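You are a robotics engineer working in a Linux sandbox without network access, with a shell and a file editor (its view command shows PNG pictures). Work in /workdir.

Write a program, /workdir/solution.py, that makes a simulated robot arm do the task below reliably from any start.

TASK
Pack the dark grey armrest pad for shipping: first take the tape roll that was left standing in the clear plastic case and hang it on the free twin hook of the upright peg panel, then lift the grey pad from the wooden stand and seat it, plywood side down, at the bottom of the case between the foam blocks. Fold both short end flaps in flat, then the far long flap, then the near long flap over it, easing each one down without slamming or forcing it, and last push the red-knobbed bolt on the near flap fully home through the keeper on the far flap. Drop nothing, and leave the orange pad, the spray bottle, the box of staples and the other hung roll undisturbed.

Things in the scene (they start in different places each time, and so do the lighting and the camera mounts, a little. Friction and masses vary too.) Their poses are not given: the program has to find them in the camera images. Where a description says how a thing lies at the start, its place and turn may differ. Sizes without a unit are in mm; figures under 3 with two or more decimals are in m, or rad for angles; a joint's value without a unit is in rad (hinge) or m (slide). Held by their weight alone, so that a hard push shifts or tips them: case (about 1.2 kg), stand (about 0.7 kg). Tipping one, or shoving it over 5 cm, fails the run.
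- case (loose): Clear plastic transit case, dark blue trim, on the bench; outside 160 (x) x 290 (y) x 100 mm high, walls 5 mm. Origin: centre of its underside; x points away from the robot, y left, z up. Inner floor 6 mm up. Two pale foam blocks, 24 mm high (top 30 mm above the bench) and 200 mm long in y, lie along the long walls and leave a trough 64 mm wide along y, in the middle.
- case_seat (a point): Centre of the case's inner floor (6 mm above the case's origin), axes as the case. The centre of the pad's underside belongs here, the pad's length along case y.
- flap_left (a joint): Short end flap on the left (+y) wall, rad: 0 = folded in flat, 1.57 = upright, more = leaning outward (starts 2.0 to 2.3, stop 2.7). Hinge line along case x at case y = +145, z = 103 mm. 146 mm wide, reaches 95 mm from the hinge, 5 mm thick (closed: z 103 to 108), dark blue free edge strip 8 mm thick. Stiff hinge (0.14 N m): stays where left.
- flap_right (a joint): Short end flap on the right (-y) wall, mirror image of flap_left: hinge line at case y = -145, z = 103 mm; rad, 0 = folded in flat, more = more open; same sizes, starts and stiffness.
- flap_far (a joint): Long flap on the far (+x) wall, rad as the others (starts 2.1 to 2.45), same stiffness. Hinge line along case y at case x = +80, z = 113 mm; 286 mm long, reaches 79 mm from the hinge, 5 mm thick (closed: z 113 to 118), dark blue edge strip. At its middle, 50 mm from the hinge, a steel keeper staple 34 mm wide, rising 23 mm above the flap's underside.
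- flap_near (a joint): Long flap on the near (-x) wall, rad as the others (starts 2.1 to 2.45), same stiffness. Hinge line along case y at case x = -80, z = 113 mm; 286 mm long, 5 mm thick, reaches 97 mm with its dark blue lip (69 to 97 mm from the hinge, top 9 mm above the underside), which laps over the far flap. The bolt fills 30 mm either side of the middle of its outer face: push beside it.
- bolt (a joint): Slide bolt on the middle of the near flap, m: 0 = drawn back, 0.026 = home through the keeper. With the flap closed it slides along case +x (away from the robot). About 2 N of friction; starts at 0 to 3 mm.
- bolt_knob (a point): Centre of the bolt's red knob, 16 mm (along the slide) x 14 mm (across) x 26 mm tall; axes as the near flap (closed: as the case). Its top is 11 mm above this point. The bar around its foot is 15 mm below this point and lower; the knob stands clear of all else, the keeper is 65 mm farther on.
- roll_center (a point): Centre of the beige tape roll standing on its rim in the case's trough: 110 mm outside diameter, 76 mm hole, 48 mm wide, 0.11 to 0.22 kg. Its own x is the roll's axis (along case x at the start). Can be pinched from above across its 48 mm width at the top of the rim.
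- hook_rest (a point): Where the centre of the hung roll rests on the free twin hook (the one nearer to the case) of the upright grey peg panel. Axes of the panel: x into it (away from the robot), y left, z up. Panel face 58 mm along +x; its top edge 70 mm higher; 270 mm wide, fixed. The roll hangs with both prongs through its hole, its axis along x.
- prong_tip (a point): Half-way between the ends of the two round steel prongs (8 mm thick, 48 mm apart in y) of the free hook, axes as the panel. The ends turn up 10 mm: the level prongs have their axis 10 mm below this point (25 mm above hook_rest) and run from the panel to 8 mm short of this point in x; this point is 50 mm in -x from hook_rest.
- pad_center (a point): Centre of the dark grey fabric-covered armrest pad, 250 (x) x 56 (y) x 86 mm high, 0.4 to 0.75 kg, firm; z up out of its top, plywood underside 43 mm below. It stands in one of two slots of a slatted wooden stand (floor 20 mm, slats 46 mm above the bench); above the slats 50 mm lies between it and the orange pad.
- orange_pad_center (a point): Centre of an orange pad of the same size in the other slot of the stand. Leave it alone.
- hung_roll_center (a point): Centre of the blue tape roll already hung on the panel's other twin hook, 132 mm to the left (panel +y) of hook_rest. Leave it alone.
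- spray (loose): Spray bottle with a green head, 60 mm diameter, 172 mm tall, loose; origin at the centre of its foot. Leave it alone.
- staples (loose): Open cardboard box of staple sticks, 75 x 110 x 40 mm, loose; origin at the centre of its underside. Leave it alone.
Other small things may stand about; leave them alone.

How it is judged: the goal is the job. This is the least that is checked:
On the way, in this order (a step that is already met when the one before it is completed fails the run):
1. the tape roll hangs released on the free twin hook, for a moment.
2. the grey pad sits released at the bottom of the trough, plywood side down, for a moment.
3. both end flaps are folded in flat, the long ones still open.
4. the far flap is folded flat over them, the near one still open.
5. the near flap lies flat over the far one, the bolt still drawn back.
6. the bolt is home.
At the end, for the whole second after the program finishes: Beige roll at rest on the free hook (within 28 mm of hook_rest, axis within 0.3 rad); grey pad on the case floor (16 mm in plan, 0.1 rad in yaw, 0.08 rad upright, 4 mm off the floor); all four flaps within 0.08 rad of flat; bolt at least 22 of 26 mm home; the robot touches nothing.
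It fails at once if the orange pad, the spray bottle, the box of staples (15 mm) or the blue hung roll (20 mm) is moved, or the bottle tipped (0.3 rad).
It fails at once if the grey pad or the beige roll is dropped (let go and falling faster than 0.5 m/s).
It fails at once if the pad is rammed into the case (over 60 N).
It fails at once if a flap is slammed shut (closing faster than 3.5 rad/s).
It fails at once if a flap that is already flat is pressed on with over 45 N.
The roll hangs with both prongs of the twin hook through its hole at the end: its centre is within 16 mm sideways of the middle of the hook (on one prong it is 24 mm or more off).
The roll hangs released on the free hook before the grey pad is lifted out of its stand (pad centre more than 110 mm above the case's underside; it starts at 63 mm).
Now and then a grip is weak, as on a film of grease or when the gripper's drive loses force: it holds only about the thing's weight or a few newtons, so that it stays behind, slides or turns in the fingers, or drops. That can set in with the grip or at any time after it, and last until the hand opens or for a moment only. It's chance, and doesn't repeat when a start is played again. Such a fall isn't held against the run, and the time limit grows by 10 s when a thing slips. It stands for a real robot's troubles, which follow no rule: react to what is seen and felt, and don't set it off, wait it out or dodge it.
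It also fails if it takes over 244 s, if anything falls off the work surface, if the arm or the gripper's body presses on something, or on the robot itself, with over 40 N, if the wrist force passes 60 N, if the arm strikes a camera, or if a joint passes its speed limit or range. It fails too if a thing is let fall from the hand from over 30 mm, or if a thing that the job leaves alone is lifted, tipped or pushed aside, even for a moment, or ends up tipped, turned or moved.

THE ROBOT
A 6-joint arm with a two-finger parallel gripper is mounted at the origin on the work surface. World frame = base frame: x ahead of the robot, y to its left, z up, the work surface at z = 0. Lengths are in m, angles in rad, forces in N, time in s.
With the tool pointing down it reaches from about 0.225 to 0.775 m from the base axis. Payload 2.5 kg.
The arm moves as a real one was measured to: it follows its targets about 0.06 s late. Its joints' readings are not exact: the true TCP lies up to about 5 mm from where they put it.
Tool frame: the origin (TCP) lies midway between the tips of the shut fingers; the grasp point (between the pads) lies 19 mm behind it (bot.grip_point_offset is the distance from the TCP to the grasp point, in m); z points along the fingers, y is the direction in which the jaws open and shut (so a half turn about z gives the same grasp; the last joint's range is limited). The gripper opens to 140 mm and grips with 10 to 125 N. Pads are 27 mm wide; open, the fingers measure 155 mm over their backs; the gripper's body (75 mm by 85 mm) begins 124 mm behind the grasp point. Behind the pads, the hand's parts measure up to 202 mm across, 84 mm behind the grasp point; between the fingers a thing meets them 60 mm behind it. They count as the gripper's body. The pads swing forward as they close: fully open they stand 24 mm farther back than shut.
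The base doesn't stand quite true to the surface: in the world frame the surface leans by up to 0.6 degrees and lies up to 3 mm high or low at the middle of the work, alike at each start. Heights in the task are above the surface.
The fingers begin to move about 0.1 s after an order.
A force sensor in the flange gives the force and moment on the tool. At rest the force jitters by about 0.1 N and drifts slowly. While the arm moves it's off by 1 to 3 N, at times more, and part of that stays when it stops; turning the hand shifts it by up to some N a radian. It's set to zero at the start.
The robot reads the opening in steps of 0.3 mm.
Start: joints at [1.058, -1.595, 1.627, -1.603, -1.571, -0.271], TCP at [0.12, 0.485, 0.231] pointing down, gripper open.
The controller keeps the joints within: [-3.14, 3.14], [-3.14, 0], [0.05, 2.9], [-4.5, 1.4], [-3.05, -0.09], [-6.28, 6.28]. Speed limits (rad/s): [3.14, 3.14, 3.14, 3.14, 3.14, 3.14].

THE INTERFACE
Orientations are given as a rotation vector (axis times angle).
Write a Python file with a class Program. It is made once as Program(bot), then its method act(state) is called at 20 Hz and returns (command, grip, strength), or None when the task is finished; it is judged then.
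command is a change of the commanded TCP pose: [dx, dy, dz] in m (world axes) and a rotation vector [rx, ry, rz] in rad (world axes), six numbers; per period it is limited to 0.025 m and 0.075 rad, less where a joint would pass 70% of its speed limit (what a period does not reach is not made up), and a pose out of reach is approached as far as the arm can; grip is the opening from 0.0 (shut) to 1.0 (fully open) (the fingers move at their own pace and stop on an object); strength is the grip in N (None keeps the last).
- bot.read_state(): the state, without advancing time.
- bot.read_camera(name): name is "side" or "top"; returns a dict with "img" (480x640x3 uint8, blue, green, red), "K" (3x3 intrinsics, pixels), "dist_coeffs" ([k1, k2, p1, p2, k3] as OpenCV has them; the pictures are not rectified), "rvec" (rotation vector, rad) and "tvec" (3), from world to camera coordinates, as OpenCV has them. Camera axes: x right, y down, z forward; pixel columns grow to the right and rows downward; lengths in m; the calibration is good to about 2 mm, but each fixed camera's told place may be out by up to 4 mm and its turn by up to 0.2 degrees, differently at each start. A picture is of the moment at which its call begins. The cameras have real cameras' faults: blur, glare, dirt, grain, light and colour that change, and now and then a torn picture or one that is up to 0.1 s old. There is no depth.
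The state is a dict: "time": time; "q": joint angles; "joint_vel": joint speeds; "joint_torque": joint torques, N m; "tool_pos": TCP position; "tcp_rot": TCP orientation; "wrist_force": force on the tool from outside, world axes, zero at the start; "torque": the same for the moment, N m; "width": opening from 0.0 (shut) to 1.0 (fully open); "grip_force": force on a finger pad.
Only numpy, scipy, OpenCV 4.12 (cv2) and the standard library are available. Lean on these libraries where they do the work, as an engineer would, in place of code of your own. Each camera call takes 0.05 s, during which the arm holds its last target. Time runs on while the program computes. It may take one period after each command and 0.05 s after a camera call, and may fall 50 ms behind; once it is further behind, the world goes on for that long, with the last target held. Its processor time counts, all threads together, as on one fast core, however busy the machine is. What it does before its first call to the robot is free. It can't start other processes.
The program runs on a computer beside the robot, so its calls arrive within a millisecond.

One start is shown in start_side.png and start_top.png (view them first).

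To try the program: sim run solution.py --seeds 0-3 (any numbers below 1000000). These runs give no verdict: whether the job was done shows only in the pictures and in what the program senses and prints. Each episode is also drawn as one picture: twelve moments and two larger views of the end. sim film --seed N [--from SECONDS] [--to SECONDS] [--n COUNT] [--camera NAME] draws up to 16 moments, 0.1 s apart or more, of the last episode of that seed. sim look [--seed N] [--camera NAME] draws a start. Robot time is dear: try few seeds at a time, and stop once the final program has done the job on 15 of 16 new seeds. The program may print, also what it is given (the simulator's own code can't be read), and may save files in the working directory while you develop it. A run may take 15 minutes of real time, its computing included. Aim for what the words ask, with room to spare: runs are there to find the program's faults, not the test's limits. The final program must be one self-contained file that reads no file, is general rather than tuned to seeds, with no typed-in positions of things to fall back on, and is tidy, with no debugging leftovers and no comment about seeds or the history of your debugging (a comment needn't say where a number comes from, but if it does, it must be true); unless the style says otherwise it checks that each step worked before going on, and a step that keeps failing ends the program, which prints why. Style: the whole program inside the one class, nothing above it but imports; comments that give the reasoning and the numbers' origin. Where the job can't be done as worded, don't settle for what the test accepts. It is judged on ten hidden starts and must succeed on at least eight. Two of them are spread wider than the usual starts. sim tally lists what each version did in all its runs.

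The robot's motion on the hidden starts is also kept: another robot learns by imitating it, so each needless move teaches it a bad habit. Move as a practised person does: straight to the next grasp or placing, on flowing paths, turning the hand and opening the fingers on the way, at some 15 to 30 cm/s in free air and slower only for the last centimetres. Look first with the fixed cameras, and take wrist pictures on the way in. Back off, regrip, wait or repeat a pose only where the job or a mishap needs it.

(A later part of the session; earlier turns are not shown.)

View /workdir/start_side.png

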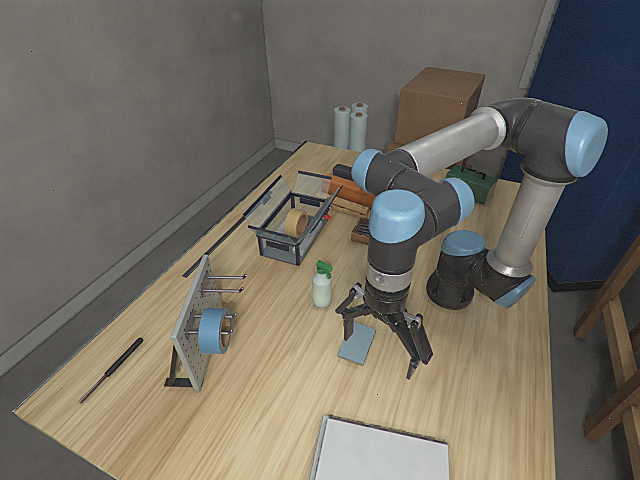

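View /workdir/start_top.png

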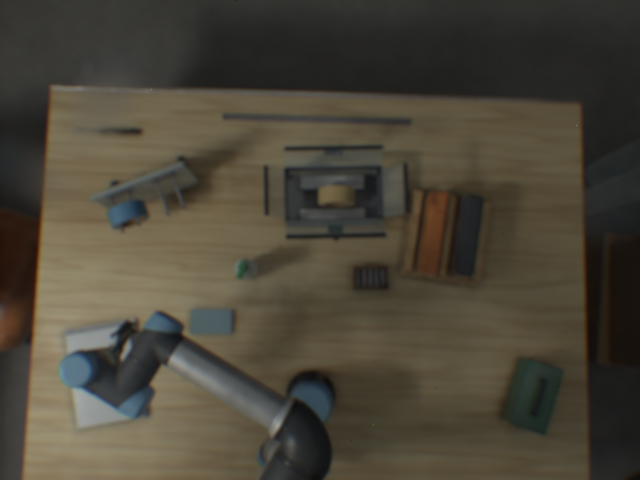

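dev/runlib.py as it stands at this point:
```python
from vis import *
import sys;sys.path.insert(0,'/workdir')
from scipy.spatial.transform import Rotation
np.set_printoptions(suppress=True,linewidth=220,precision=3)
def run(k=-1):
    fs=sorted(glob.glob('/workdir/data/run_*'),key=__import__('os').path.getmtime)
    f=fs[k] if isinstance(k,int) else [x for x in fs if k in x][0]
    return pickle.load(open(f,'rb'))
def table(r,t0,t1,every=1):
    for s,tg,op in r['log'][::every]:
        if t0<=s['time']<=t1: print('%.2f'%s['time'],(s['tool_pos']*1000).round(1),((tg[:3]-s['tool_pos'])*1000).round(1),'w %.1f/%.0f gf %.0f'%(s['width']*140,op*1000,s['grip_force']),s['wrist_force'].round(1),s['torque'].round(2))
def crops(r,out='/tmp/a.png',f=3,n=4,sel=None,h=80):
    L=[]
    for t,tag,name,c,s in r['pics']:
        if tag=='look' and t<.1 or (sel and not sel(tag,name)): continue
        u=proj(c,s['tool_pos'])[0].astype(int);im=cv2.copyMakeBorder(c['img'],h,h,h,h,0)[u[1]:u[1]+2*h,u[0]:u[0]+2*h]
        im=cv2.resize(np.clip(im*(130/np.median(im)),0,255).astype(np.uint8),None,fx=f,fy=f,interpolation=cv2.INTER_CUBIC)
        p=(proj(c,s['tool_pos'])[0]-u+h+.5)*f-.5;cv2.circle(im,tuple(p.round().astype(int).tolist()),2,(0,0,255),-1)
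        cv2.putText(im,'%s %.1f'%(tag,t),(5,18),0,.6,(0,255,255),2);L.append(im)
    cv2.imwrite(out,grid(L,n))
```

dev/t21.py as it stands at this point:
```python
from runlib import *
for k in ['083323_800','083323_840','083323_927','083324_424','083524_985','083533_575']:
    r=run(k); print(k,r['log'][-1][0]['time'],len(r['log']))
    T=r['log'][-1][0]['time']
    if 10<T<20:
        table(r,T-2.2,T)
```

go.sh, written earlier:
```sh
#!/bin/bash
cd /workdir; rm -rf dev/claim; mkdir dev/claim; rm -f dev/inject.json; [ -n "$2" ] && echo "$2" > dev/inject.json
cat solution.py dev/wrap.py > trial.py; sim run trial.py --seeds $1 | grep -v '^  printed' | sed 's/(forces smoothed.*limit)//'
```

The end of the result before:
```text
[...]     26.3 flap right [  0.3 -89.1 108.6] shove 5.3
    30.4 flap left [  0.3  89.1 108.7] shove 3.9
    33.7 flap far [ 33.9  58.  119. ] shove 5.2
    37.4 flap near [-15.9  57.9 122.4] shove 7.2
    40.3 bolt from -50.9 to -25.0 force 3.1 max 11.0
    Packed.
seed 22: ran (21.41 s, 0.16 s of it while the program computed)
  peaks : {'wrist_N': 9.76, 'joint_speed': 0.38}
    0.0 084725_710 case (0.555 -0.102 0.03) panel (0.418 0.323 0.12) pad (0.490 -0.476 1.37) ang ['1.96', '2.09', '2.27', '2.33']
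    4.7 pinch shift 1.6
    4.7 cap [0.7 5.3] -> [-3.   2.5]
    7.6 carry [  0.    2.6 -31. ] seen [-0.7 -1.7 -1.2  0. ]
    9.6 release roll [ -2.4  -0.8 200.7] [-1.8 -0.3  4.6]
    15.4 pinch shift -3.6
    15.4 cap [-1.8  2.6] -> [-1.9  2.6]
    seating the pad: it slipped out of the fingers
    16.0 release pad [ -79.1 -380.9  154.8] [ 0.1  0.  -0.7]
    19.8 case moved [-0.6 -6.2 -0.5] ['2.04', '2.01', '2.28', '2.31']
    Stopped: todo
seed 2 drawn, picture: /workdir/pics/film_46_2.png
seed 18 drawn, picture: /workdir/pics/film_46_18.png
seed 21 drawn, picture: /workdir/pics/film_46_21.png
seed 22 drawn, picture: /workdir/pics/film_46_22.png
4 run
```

```bash
cd /workdir/dev && cat > t21.py <<'E'
from runlib import *
r=run('084725_710'); table(r,14.8,16.4)
r=run('083323_840'); table(r,14.5,17.5,2)
r=run('083323_927'); table(r,14.5,17.5,2)
E
python3 t21.py
```

View /workdir/pics/film_46_22.png

View /workdir/pics/film_46_21.png

```text
14.81 [ 491.6 -478.7   56.4] [ 0.1 -0.1  0.2] w 86.0/75 gf 0 [ 1.3 -1.1 -0. ] [-0.05  0.01  0.07]
14.86 [ 491.7 -478.7   56.5] [ 0.  -0.1  0.2] w 82.7/72 gf 0 [ 1.5 -1.5  0.7] [-0.06  0.01  0.07]
14.91 [ 491.7 -478.8   56.6] [ 0.  -0.   0.1] w 79.2/68 gf 0 [ 1.4 -1.2  0.5] [-0.05  0.    0.07]
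14.96 [ 491.7 -478.8   56.6] [ 0. -0.  0.] w 75.6/65 gf 0 [ 1.3 -1.1  0.5] [-0.04  0.    0.06]
15.01 [ 491.7 -478.8   56.6] [-0.  0.  0.] w 72.1/61 gf 0 [ 1.4 -1.2  0.2] [-0.04  0.01  0.06]
15.06 [ 491.7 -478.8   56.6] [-0. -0.  0.] w 68.8/58 gf 0 [ 1.7 -1.2  0.1] [-0.05 -0.    0.06]
15.11 [ 491.7 -478.8   56.6] [-0. -0.  0.] w 65.2/54 gf 0 [ 1.5 -1.1  0.4] [-0.05  0.01  0.07]
15.16 [ 491.7 -479.1   56.8] [-0.3 -1.6 -0.2] w 61.6/51 gf 1 [ 1.7 -2.2  0.7] [-0.48  0.12  0.08]
15.21 [ 491.6 -479.6   57. ] [-0.6 -2.8 -0.4] w 58.1/47 gf 0 [ 3.  -0.1  0.4] [-0.05 -0.01  0.09]
15.26 [ 491.5 -480.7   57.2] [-0.6 -1.6 -0.6] w 55.6/0 gf 28 [ 1.3  8.  14.8] [ 2.68  0.38 -0.05]
15.31 [ 491.5 -481.7   57.3] [-0.5 -0.6 -0.6] w 55.3/0 gf 31 [ 2.7  5.2 10.7] [ 1.83 -0.11  0.05]
15.36 [ 491.4 -482.2   57.3] [-0.4 -0.2  0.5] w 55.3/0 gf 31 [2.5 4.9 9.2] [ 1.59 -0.05  0.05]
15.46 [ 491.3 -482.3   57.3] [-0.3 -0.1  3.8] w 55.3/0 gf 30 [ 4.1 -0.5 -0.7] [-0.13 -0.59  0.17]
15.51 [ 491.  -482.2   57.8] [-0.  -0.2  8.8] w 55.3/0 gf 30 [ 2.2 -0.6 -5.1] [-0.41 -0.13  0.11]
15.56 [ 490.7 -482.    60.4] [ 0.3 -0.3 14. ] w 55.3/0 gf 30 [ 1.2 -1.3 -5.2] [-0.51  0.05  0.09]
15.61 [ 490.6 -482.    65.5] [ 0.4 -0.4 19. ] w 55.3/0 gf 30 [ 1.4 -1.6 -4.3] [-0.47  0.08  0.09]
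15.66 [ 490.6 -482.    72.9] [ 0.4 -0.4 23.8] w 55.1/0 gf 30 [ 1.9 -1.1 -5.6] [-0.43  0.06  0.1 ]
15.71 [ 490.6 -482.    82.6] [ 0.4 -0.3 27.9] w 54.8/0 gf 30 [ 2.  -2.1 -6.5] [-0.37  0.06  0.09]
15.76 [ 490.7 -482.    94.5] [ 0.3 -0.4 30. ] w 54.3/0 gf 30 [ 2.2 -0.5 -3.6] [ 0.04 -0.03  0.11]
15.81 [ 490.8 -482.2  108.1] [ 0.2 -0.2 30.3] w 48.2/0 gf 0 [ 5.2  1.2 -1.9] [ 0.21 -0.32  0.07]
15.86 [ 491.  -482.4  122.4] [ 0.   0.  26.4] w 28.2/0 gf 0 [1.5 1.1 0.9] [ 0.   -0.02  0.04]
15.91 [ 491.1 -482.5  136.2] [-0.1  0.2 19.6] w 7.9/0 gf 0 [3.6 0.4 1.6] [-0.01 -0.05  0.07]
15.96 [ 491.2 -482.7  147.5] [-0.2  0.3 11.8] w 0.3/0 gf 0 [ 1.  -0.8  3. ] [-0.04  0.    0.04]
16.01 [ 491.3 -482.8  155.1] [-0.3  0.4  4.2] w 0.0/70 gf 0 [2.2 0.1 2. ] [-0.02 -0.02  0.07]
16.06 [ 491.3 -482.8  159.1] [-0.3  0.4  0.2] w 0.0/70 gf 0 [1.9 0.4 2.2] [-0.   -0.04  0.05]
16.11 [ 491.2 -482.7  160. ] [-0.2  0.3 -0.7] w 0.0/70 gf 0 [ 2.2 -0.2 -0.1] [-0.   -0.05  0.05]
16.16 [ 491.1 -482.5  159.6] [-0.1  0.1 -0.4] w 9.9/70 gf 0 [ 2.  -0.5 -0.5] [-0.01 -0.05  0.06]
16.21 [ 491.  -482.4  159.4] [-0.   0.  -0.2] w 22.5/70 gf 0 [ 2.6 -0.6 -0.9] [-0.01 -0.05  0.06]
16.26 [ 491.  -482.4  159.3] [-0. -0. -0.] w 34.8/70 gf 0 [ 2.4 -0.4 -0.7] [-0.01 -0.04  0.06]
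16.31 [ 491.  -482.4  159.3] [-0. -0. -0.] w 47.4/70 gf 0 [ 2.8 -0.5 -0.7] [ 0.   -0.05  0.06]
16.36 [ 491.  -482.4  159.3] [ 0. -0.  0.] w 59.7/70 gf 0 [ 2.9 -0.5 -0.6] [-0.   -0.05  0.07]
14.51 [ 415.  -333.    56.7] [-0.1 -0.4  0. ] w 59.2/50 gf 0 [-1.5 -0.6 -0. ] [-0.11  0.06 -0.01]
14.61 [ 415.  -333.4   56.9] [-0.1  0.  -0.2] w 55.3/0 gf 32 [-0.6  1.1  2.1] [ 0.24  0.06 -0.05]
14.86 [ 415.  -333.3   57. ] [-0.1 -0.   4.2] w 55.3/0 gf 31 [-0.9 -0.9 -5.7] [-0.22 -0.13  0.  ]
14.96 [ 414.4 -332.7   60.4] [ 0.5 -0.6 14.2] w 55.3/0 gf 31 [-1.3  1.5 -8.1] [-0.    0.02 -0.01]
15.06 [ 414.4 -332.7   73.1] [ 0.5 -0.6 23.9] w 55.3/0 gf 31 [-0.4  1.1 -7.7] [-0.02  0.01  0.01]
15.16 [ 414.5 -332.8   94.7] [ 0.4 -0.6 30. ] w 55.3/0 gf 31 [-0.8  1.4 -8.8] [-0.01  0.   -0.01]
15.26 [ 414.7 -333.   122.4] [ 0.2 -0.3 30.3] w 55.3/0 gf 31 [-1.9  1.  -5.7] [-0.03 -0.01  0.01]
15.36 [ 414.8 -333.1  150.4] [ 0.1 -0.2 30.1] w 55.3/0 gf 31 [-0.6 -0.3 -6.8] [-0.05 -0.01  0.01]
15.46 [ 414.8 -333.1  178.4] [ 0.1 -0.2 30.1] w 55.3/0 gf 31 [-0.8  0.7 -7.6] [-0.02 -0.01  0.01]
15.56 [ 414.9 -333.1  206.3] [ 1.   1.9 29.7] w 55.3/0 gf 31 [-0.3  1.8 -6.7] [-0.07 -0.   -0.02]
15.66 [ 415.7 -331.2  233.6] [ 3.1  7.1 23.4] w 55.3/0 gf 31 [-1.5 -0.1 -3.8] [-0.26  0.08  0.01]
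15.76 [ 418.6 -324.6  255.3] [ 5.1 12.1 15.6] w 55.3/0 gf 31 [ 0.2 -1.5 -4.2] [-0.22  0.06 -0.01]
15.86 [ 423.4 -313.2  269.7] [ 7.6 17.9  9. ] w 55.3/0 gf 31 [-1.9 -0.  -4.8] [-0.26  0.08 -0.01]
15.96 [ 430.5 -296.5  277.8] [ 9.1 21.4  2.2] w 55.3/0 gf 31 [-0.7 -2.5 -5.3] [-0.18  0.04 -0.  ]
16.06 [ 439.  -276.4  279.6] [ 9.2 21.5  0.4] w 55.3/0 gf 31 [ 0.3  2.8 -5.8] [-0.04 -0.02 -0.  ]
16.16 [ 447.5 -256.   279.6] [ 9.2 21.4  0.4] w 55.3/0 gf 31 [-0.7  1.8 -7. ] [-0.06 -0.04 -0.01]
16.26 [ 456.1 -235.7  279.5] [ 9.2 21.3  0.5] w 55.3/0 gf 31 [-1.5  2.4 -6.9] [-0.05 -0.02 -0.01]
16.36 [ 464.6 -215.5  279.5] [ 9.2 21.3  0.5] w 55.3/0 gf 31 [-1.9  0.7 -7.7] [-0.05 -0.03 -0.02]
16.46 [ 473.2 -195.2  279.5] [ 9.2 21.4  0.5] w 55.3/0 gf 31 [-1.2 -0.5 -5.7] [-0.06 -0.03 -0.01]
16.56 [ 481.8 -175.   279.5] [ 9.3 21.4  0.5] w 55.3/0 gf 31 [ 1.4  0.8 -6.6] [-0.05 -0.02 -0.02]
16.66 [ 490.3 -154.8  279.5] [ 9.3 21.4  0.5] w 55.3/0 gf 31 [ 0.5  2.  -7. ] [-0.04 -0.02 -0.01]
16.76 [ 498.9 -134.5  279.5] [ 9.3 21.4  0.5] w 55.3/0 gf 31 [ 0.9 -0.1 -6.2] [-0.07 -0.03  0.  ]
16.86 [ 507.5 -114.3  279.5] [ 9.3 21.4  0.5] w 55.3/0 gf 31 [-2.6  0.1 -8.2] [-0.03 -0.02 -0.02]
16.96 [516.  -94.1 279.5] [ 9.3 21.4  0.5] w 55.3/0 gf 31 [-1.7 -0.3 -8. ] [-0.04 -0.03 -0.01]
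17.06 [524.6 -73.8 279.5] [ 9.3 21.4  0.5] w 55.3/0 gf 31 [-0.4  0.2 -8.1] [-0.06 -0.01 -0.  ]
17.16 [533.2 -53.6 279.5] [ 9.3 21.4  0.5] w 55.3/0 gf 31 [-0.2  0.4 -5.7] [-0.05 -0.02  0.  ]
17.26 [541.7 -33.3 279.5] [ 8.9 20.6  0.3] w 55.3/0 gf 31 [ 0.2 -0.8 -6.6] [-0.07 -0.03 -0.02]
17.36 [550.  -14.  279.1] [ 6.4 14.8 -4.8] w 55.3/0 gf 31 [-0.6  0.7 -7.2] [ 0.21 -0.13 -0.03]
17.46 [555.9  -0.  274.1] [  3.8   8.6 -11.6] w 55.3/0 gf 31 [-0.   1.4 -5.8] [ 0.2  -0.12 -0.  ]
14.56 [ 562.1 -446.9  122.5] [  0.   -0.  -16.3] w 89.9/90 gf 0 [ 0.6 -4.2  0.4] [-0.04  0.01 -0.06]
14.66 [ 561.9 -446.7  107. ] [ 0.2 -0.2 -8.4] w 89.9/90 gf 0 [ 1.2 -3.4 -2.9] [-0.02  0.02 -0.05]
14.76 [ 562.  -446.8   98.7] [ 0.1 -0.1 -7.1] w 89.9/90 gf 0 [ 1.1 -4.4 -0.9] [-0.03  0.02 -0.04]
14.86 [ 562.1 -446.9   92. ] [ 0.  -0.  -7.4] w 89.9/90 gf 0 [ 1.2 -3.2  0.5] [-0.05 -0.   -0.06]
14.96 [ 562.1 -446.9   85.1] [-0.   0.  -7.4] w 89.9/90 gf 0 [ 1.3 -4.1  0.1] [-0.05  0.02 -0.05]
15.06 [ 562.1 -446.9   78.1] [ 0.   0.  -7.4] w 89.9/90 gf 0 [ 2.3 -4.9  0.5] [-0.03  0.03 -0.04]
15.16 [ 562.1 -446.9   71.1] [ 0.   0.  -7.4] w 89.9/90 gf 0 [ 2.2 -4.4 -0.4] [-0.03  0.01 -0.03]
15.26 [ 562.1 -446.9   64.1] [-0.  0. -7.] w 89.9/90 gf 0 [ 1.6 -3.4 -0.3] [-0.04  0.01 -0.03]
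15.36 [ 562.  -446.9   57.6] [ 0.1 -0.1 -1.7] w 89.9/77 gf 0 [ 2.2 -4.5 -1.5] [-0.02  0.04 -0.05]
15.46 [ 562.  -446.8   55.7] [ 0.1 -0.1  0.3] w 89.9/77 gf 0 [ 1.5 -4.4 -0.6] [-0.02  0.02 -0.05]
15.56 [ 562.1 -446.9   55.9] [ 0.  -0.   0.1] w 77.0/71 gf 0 [ 1.2 -3.9  0.3] [-0.04  0.01 -0.05]
15.66 [ 562.1 -446.9   55.9] [-0. -0.  0.] w 74.0/65 gf 0 [ 1.2 -4.1  0.2] [-0.03  0.02 -0.06]
15.76 [ 562.1 -446.9   55.9] [0. 0. 0.] w 68.2/59 gf 0 [ 1.3 -4.2  0.3] [-0.04  0.02 -0.05]
15.86 [ 562.1 -446.9   55.9] [0. 0. 0.] w 62.2/53 gf 0 [ 1.1 -3.8  0.5] [-0.03  0.01 -0.05]
15.96 [ 562.1 -447.    56. ] [-0.   0.1 -0.1] w 56.4/0 gf 8 [ 1.6 -4.3  0.3] [-0.19 -0.09 -0.01]
16.06 [ 562.2 -447.    56.2] [-0.1  0.1  0.9] w 55.6/0 gf 31 [ 1.6 -3.3  2.6] [-0.    0.08 -0.06]
16.31 [ 561.9 -446.8   57. ] [ 0.2 -0.1  8.8] w 55.6/0 gf 27 [ 1.6 -4.3 -3.4] [-0.4  -0.05 -0.02]
16.41 [ 561.8 -446.8   64.8] [ 0.3 -0.2 18.6] w 55.3/0 gf 22 [ 1.1 -5.3 -3. ] [-0.46  0.06 -0.04]
16.51 [ 561.8 -446.8   81.8] [ 0.3 -0.1 27.4] w 55.3/0 gf 14 [ 3.1 -4.3 -3.2] [-0.29  0.05 -0.02]
16.61 [ 562.  -446.7  106.9] [ 0.2 -0.2 29.9] w 51.5/0 gf 0 [  0.2 -12.3   0.4] [-1.16  0.2  -0.04]
16.71 [ 562.2 -447.1  134.6] [-0.1  0.1 19.4] w 11.0/0 gf 0 [ 3.2 -4.7  1.4] [-0.02  0.04 -0.03]
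16.81 [ 562.4 -447.3  153.4] [-0.3  0.4  4.1] w 0.0/0 gf 0 [ 1.7 -4.2 -0.1] [ 0.    0.03 -0.03]
17.01 [ 562.1 -447.   157.6] [-0.   0.  -0.1] w 0.0/0 gf 0 [ 1.6 -3.7  0.1] [-0.03  0.02 -0.04]
17.11 [ 562.1 -446.9  157.5] [ 0.  0. -0.] w 0.0/0 gf 0 [ 2.  -3.6  0.5] [-0.04  0.01 -0.02]
17.21 [ 562.1 -446.9  157.5] [0. 0. 0.] w 0.0/0 gf 0 [ 1.8 -3.8  0.6] [-0.03  0.01 -0.02]
17.31 [ 562.1 -446.9  157.5] [-0. -0.  0.] w 0.0/0 gf 0 [ 1.8 -3.7  0.6] [-0.03  0.01 -0.03]
17.41 [ 562.1 -446.9  157.5] [0. 0. 0.] w 0.0/0 gf 0 [ 2.1 -3.5  0.6] [-0.04 -0.   -0.02]
```

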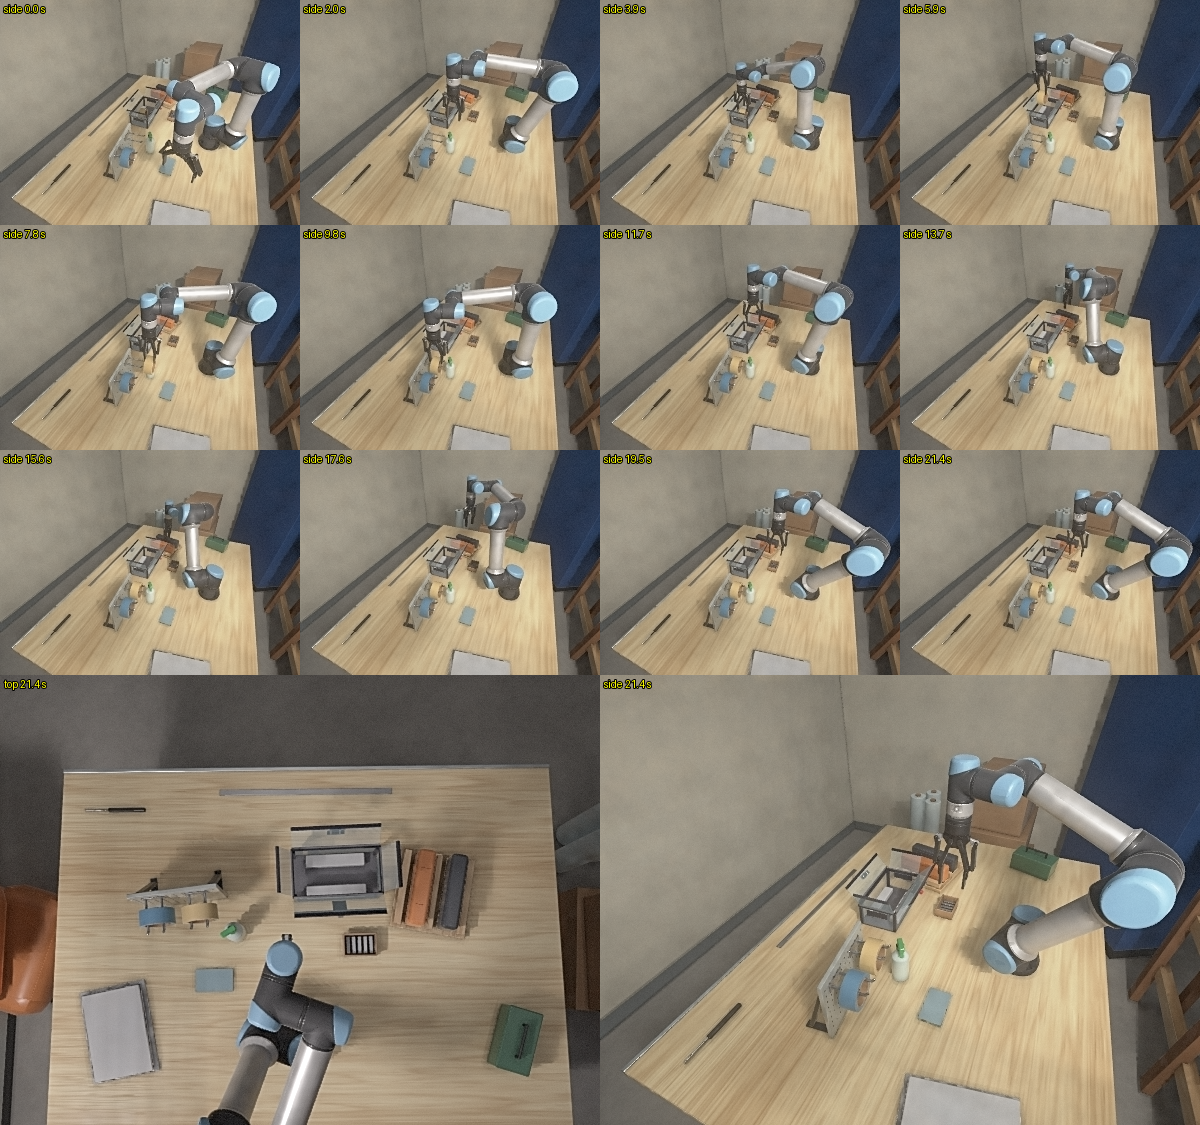

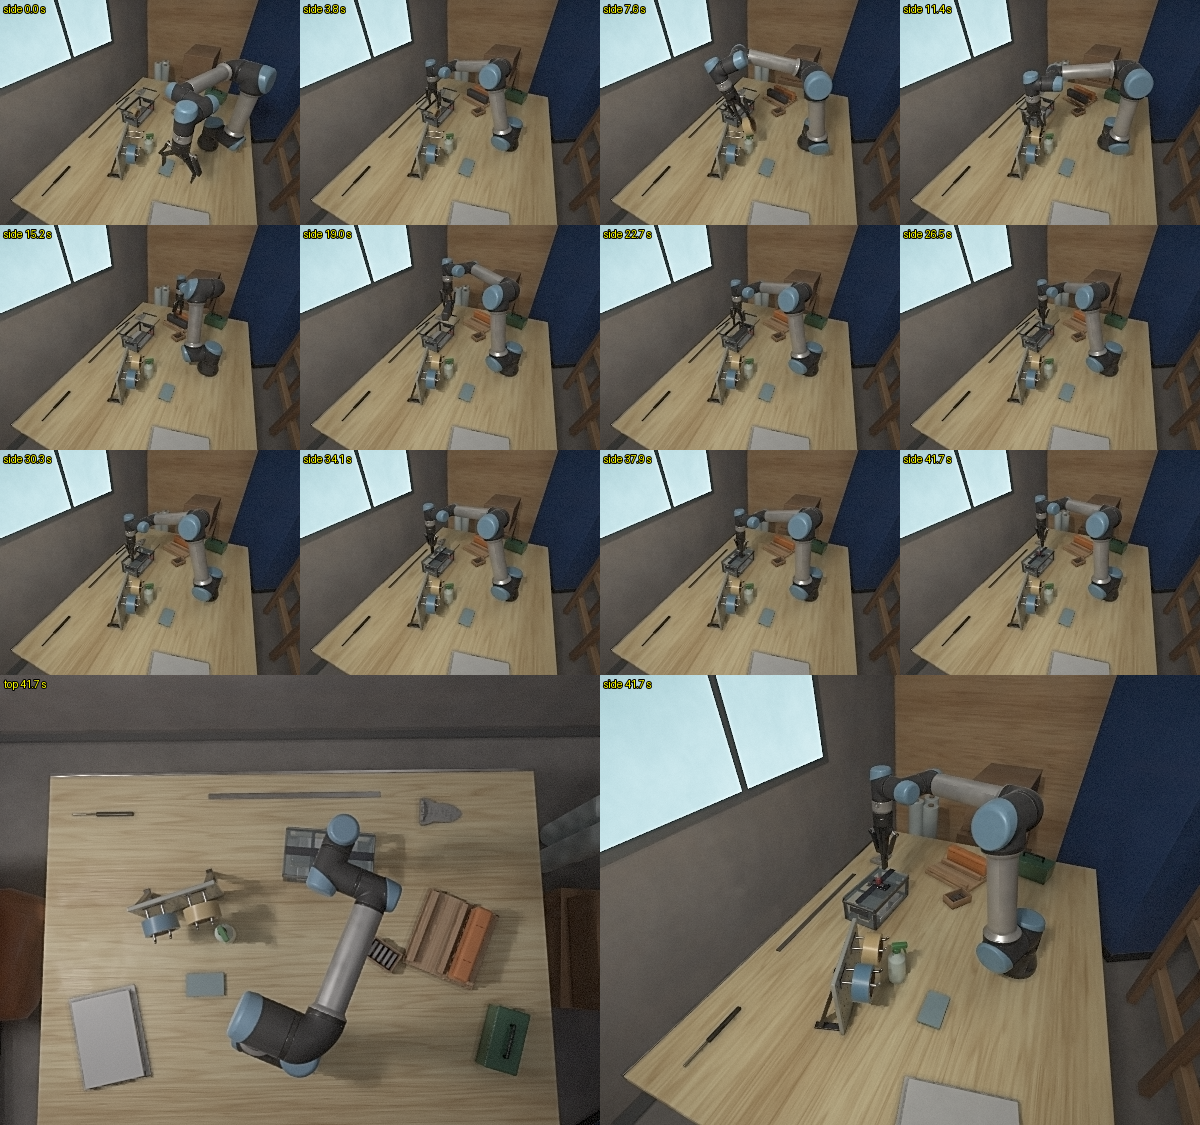

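```bash
cd /workdir && dev/go.sh 32-39 '[{"size":0.056,"at":0.5},{"size":0.056,"at":0.8},{"size":0.056,"at":1.3},{"size":0.056,"at":1.9},{"size":0.056,"at":2.4},{"size":0.056,"at":2.9},{"size":0.056,"at":3.4},{"size":0.056,"at":3.9}]' 2>&1 | grep -v 'cap \[\|pinch' | tail -120
```

```text
seed 32: ran (19.95 s, 0.15 s of it while the program computed)
  peaks : {'wrist_N': 14.37, 'joint_speed': 0.37}
    INJECT {'size': 0.056, 'at': 0.8}
    0.0 085052_800 case (0.554 0.097 -0.04) panel (0.485 0.441 0.27) pad (0.474 -0.292 1.50) ang ['2.12', '2.06', '2.42', '2.34']
    6.7 carry [  0.   -3.3 -31. ] seen [-1.1 -1.  -2.2  0. ]
    8.7 release roll [ -1.8   4.3 202.6] [-5.5 -4.  13.8]
    15.1 inject at [ 477.1 -304.   219.7]
    seating the pad: it slipped out of the fingers
    15.8 release pad [ -43.7 -286.9  278.4] [-0.  -0.   0.2]
    18.3 case moved [0. 0. 0.] ['2.11', '2.07', '2.41', '2.34']
    Stopped: todo
seed 33: ran (9.68 s, 0.08 s of it while the program computed)
  peaks : {'wrist_N': 6.61, 'joint_speed': 0.24}
    INJECT {'size': 0.056, 'at': 1.9}
    0.0 085052_307 case (0.617 -0.038 -0.06) panel (0.473 0.458 0.12) pad (0.564 -0.374 1.65) ang ['2.29', '2.15', '2.26', '2.35']
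    hanging the roll: it slipped out of the fingers
    5.3 release roll [  84.2 -519.1  159.5] [-0.  -0.  -0.3]
    8.0 case moved [0. 0. 0.] ['2.28', '2.16', '2.25', '2.34']
    Stopped: todo
seed 34: ran (20.69 s, 0.29 s of it while the program computed)
  peaks : {'wrist_N': 9.13, 'joint_speed': 0.34}
    INJECT {'size': 0.056, 'at': 0.5}
    0.0 085052_844 case (0.587 -0.043 0.03) panel (0.469 0.286 0.30) pad (0.530 -0.436 1.40) ang ['2.07', '2.10', '2.40', '2.10']
    7.3 carry [  0.    0.4 -31. ] seen [-0.7 -0.1 -0.2  0. ]
    9.2 release roll [ -2.2   0.  202. ] [-2.4  2.7  6.7]
    15.2 inject at [ 531.9 -438.9  135.7]
    seating the pad: it slipped out of the fingers
    16.0 release pad [ -61.9 -342.1  279.7] [-0.  0. -2.]
    19.0 case moved [-0.8  4.4  3.8] ['2.01', '2.16', '2.43', '2.08']
    Stopped: todo
seed 35: ran (21.35 s, 0.1 s of it while the program computed)
  peaks : {'wrist_N': 7.47, 'joint_speed': 0.34}
    INJECT {'size': 0.056, 'at': 1.3}
    0.0 085052_821 case (0.598 0.038 0.08) panel (0.541 0.436 0.16) pad (0.453 -0.397 1.31) ang ['2.15', '2.16', '2.30', '2.43']
    7.5 carry [  0.   -2.8 -31. ] seen [-1.2 -2.1 -2.8  0. ]
    9.4 release roll [ -1.8   4.7 202.6] [-0.6 -2.6  5. ]
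    16.6 inject at [ 477.5 -327.1  279.6]
    seating the pad: it slipped out of the fingers
    17.4 release pad [ -83.6 -192.3  278.8] [-0.  -0.   0.8]
    19.7 case moved [ 5.8  7.4 19.7] ['2.16', '2.14', '2.31', '2.43']
    Stopped: todo
seed 36: ran (22.0 s, 0.2 s of it while the program computed)
  peaks : {'wrist_N': 7.47, 'joint_speed': 0.35}
    INJECT {'size': 0.056, 'at': 2.4}
    0.0 085157_874 case (0.598 -0.049 0.05) panel (0.646 0.262 0.14) pad (0.402 -0.468 1.37) ang ['2.28', '2.11', '2.18', '2.42']
    7.3 carry [  0.    1.4 -31. ] seen [-2.5 -0.5 -2.4  0. ]
    9.2 release roll [ -0.6  -0.9 204.3] [-3.1  0.6 10.6]
    17.4 inject at [ 546.1 -162.4  279.5]
    seating the pad: it slipped out of the fingers
    18.1 release pad [ -0.1  -1.1 240.9] [ 0.  -0.1 -0.3]
    20.4 case moved [  1.5   5.2 -12.5] ['2.22', '2.44', '2.23', '2.40']
    Stopped: todo
seed 37: ran (22.48 s, 0.13 s of it while the program computed)
  peaks : {'wrist_N': 9.19, 'joint_speed': 0.32}
    INJECT {'size': 0.056, 'at': 2.9}
    0.0 085201_825 case (0.576 0.044 0.11) panel (0.597 0.356 0.35) pad (0.425 -0.495 1.30) ang ['2.03', '1.99', '2.25', '2.16']
    7.1 carry [  0.    0.2 -31. ] seen [-2.3 -0.4 -0.8  0. ]
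    8.9 release roll [ -0.6   0.3 203.9] [-3.6  0.2  9.6]
    17.8 inject at [553.9 -37.3 279.3]
    seating the pad: it slipped out of the fingers
    18.5 release pad [ -0.3  -2.7 200.8] [ 0.  -0.  -0.1]
    20.8 case moved [ -4.9   6.  -16. ] ['1.98', '2.04', '2.29', '2.14']
    Stopped: todo
seed 38: ran (21.47 s, 0.07 s of it while the program computed)
  peaks : {'wrist_N': 7.57, 'joint_speed': 0.36}
    INJECT {'size': 0.056, 'at': 3.4}
    0.0 085202_090 case (0.618 -0.141 0.03) panel (0.559 0.322 0.13) pad (0.462 -0.508 1.48) ang ['2.26', '2.06', '2.40', '2.30']
    8.4 carry [  0.   -1.8 -31. ] seen [-3.8 -2.6 -2.1  0. ]
    10.5 release roll [  0.9   4.  201.7] [-0.1 -3.4  4.7]
    19.8 carry [ 0.  -0.3  4. ] seen [-0.7 -1.9 -0.  -4.1]
    19.8 inject at [ 616.  -142.7  184.3]
    Stopped: the pad does not meet the case where it should
seed 39: ran (23.21 s, 0.31 s of it while the program computed)
  peaks : {'wrist_N': 5.14, 'joint_speed': 0.43}
    INJECT {'size': 0.056, 'at': 3.9}
    0.0 085205_821 case (0.625 -0.066 0.11) panel (0.465 0.478 0.25) pad (0.424 -0.510 1.53) ang ['2.14', '2.10', '2.42', '2.37']
    8.7 carry [  0.  -0. -31.] seen [-4.8 -4.  -2.4  0. ]
    10.7 release roll [  1.8   3.6 201.8] [ 0.7 -3.1  2.5]
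    seating the pad: it slipped out of the fingers
    17.8 release pad [-250.6 -419.6  153.5] [ 0.  0. -0.]
    21.6 case moved [0. 0. 0.] ['2.14', '2.10', '2.41', '2.37']
    Stopped: todo
seed 32 drawn, picture: /workdir/pics/film_54_32.png
seed 33 drawn, picture: /workdir/pics/film_54_33.png
seed 34 drawn, picture: /workdir/pics/film_54_34.png
seed 35 drawn, picture: /workdir/pics/film_54_35.png
seed 36 drawn, picture: /workdir/pics/film_54_36.png
seed 37 drawn, picture: /workdir/pics/film_54_37.png
seed 38 drawn, picture: /workdir/pics/film_54_38.png
seed 39 drawn, picture: /workdir/pics/film_54_39.png
8 run
```

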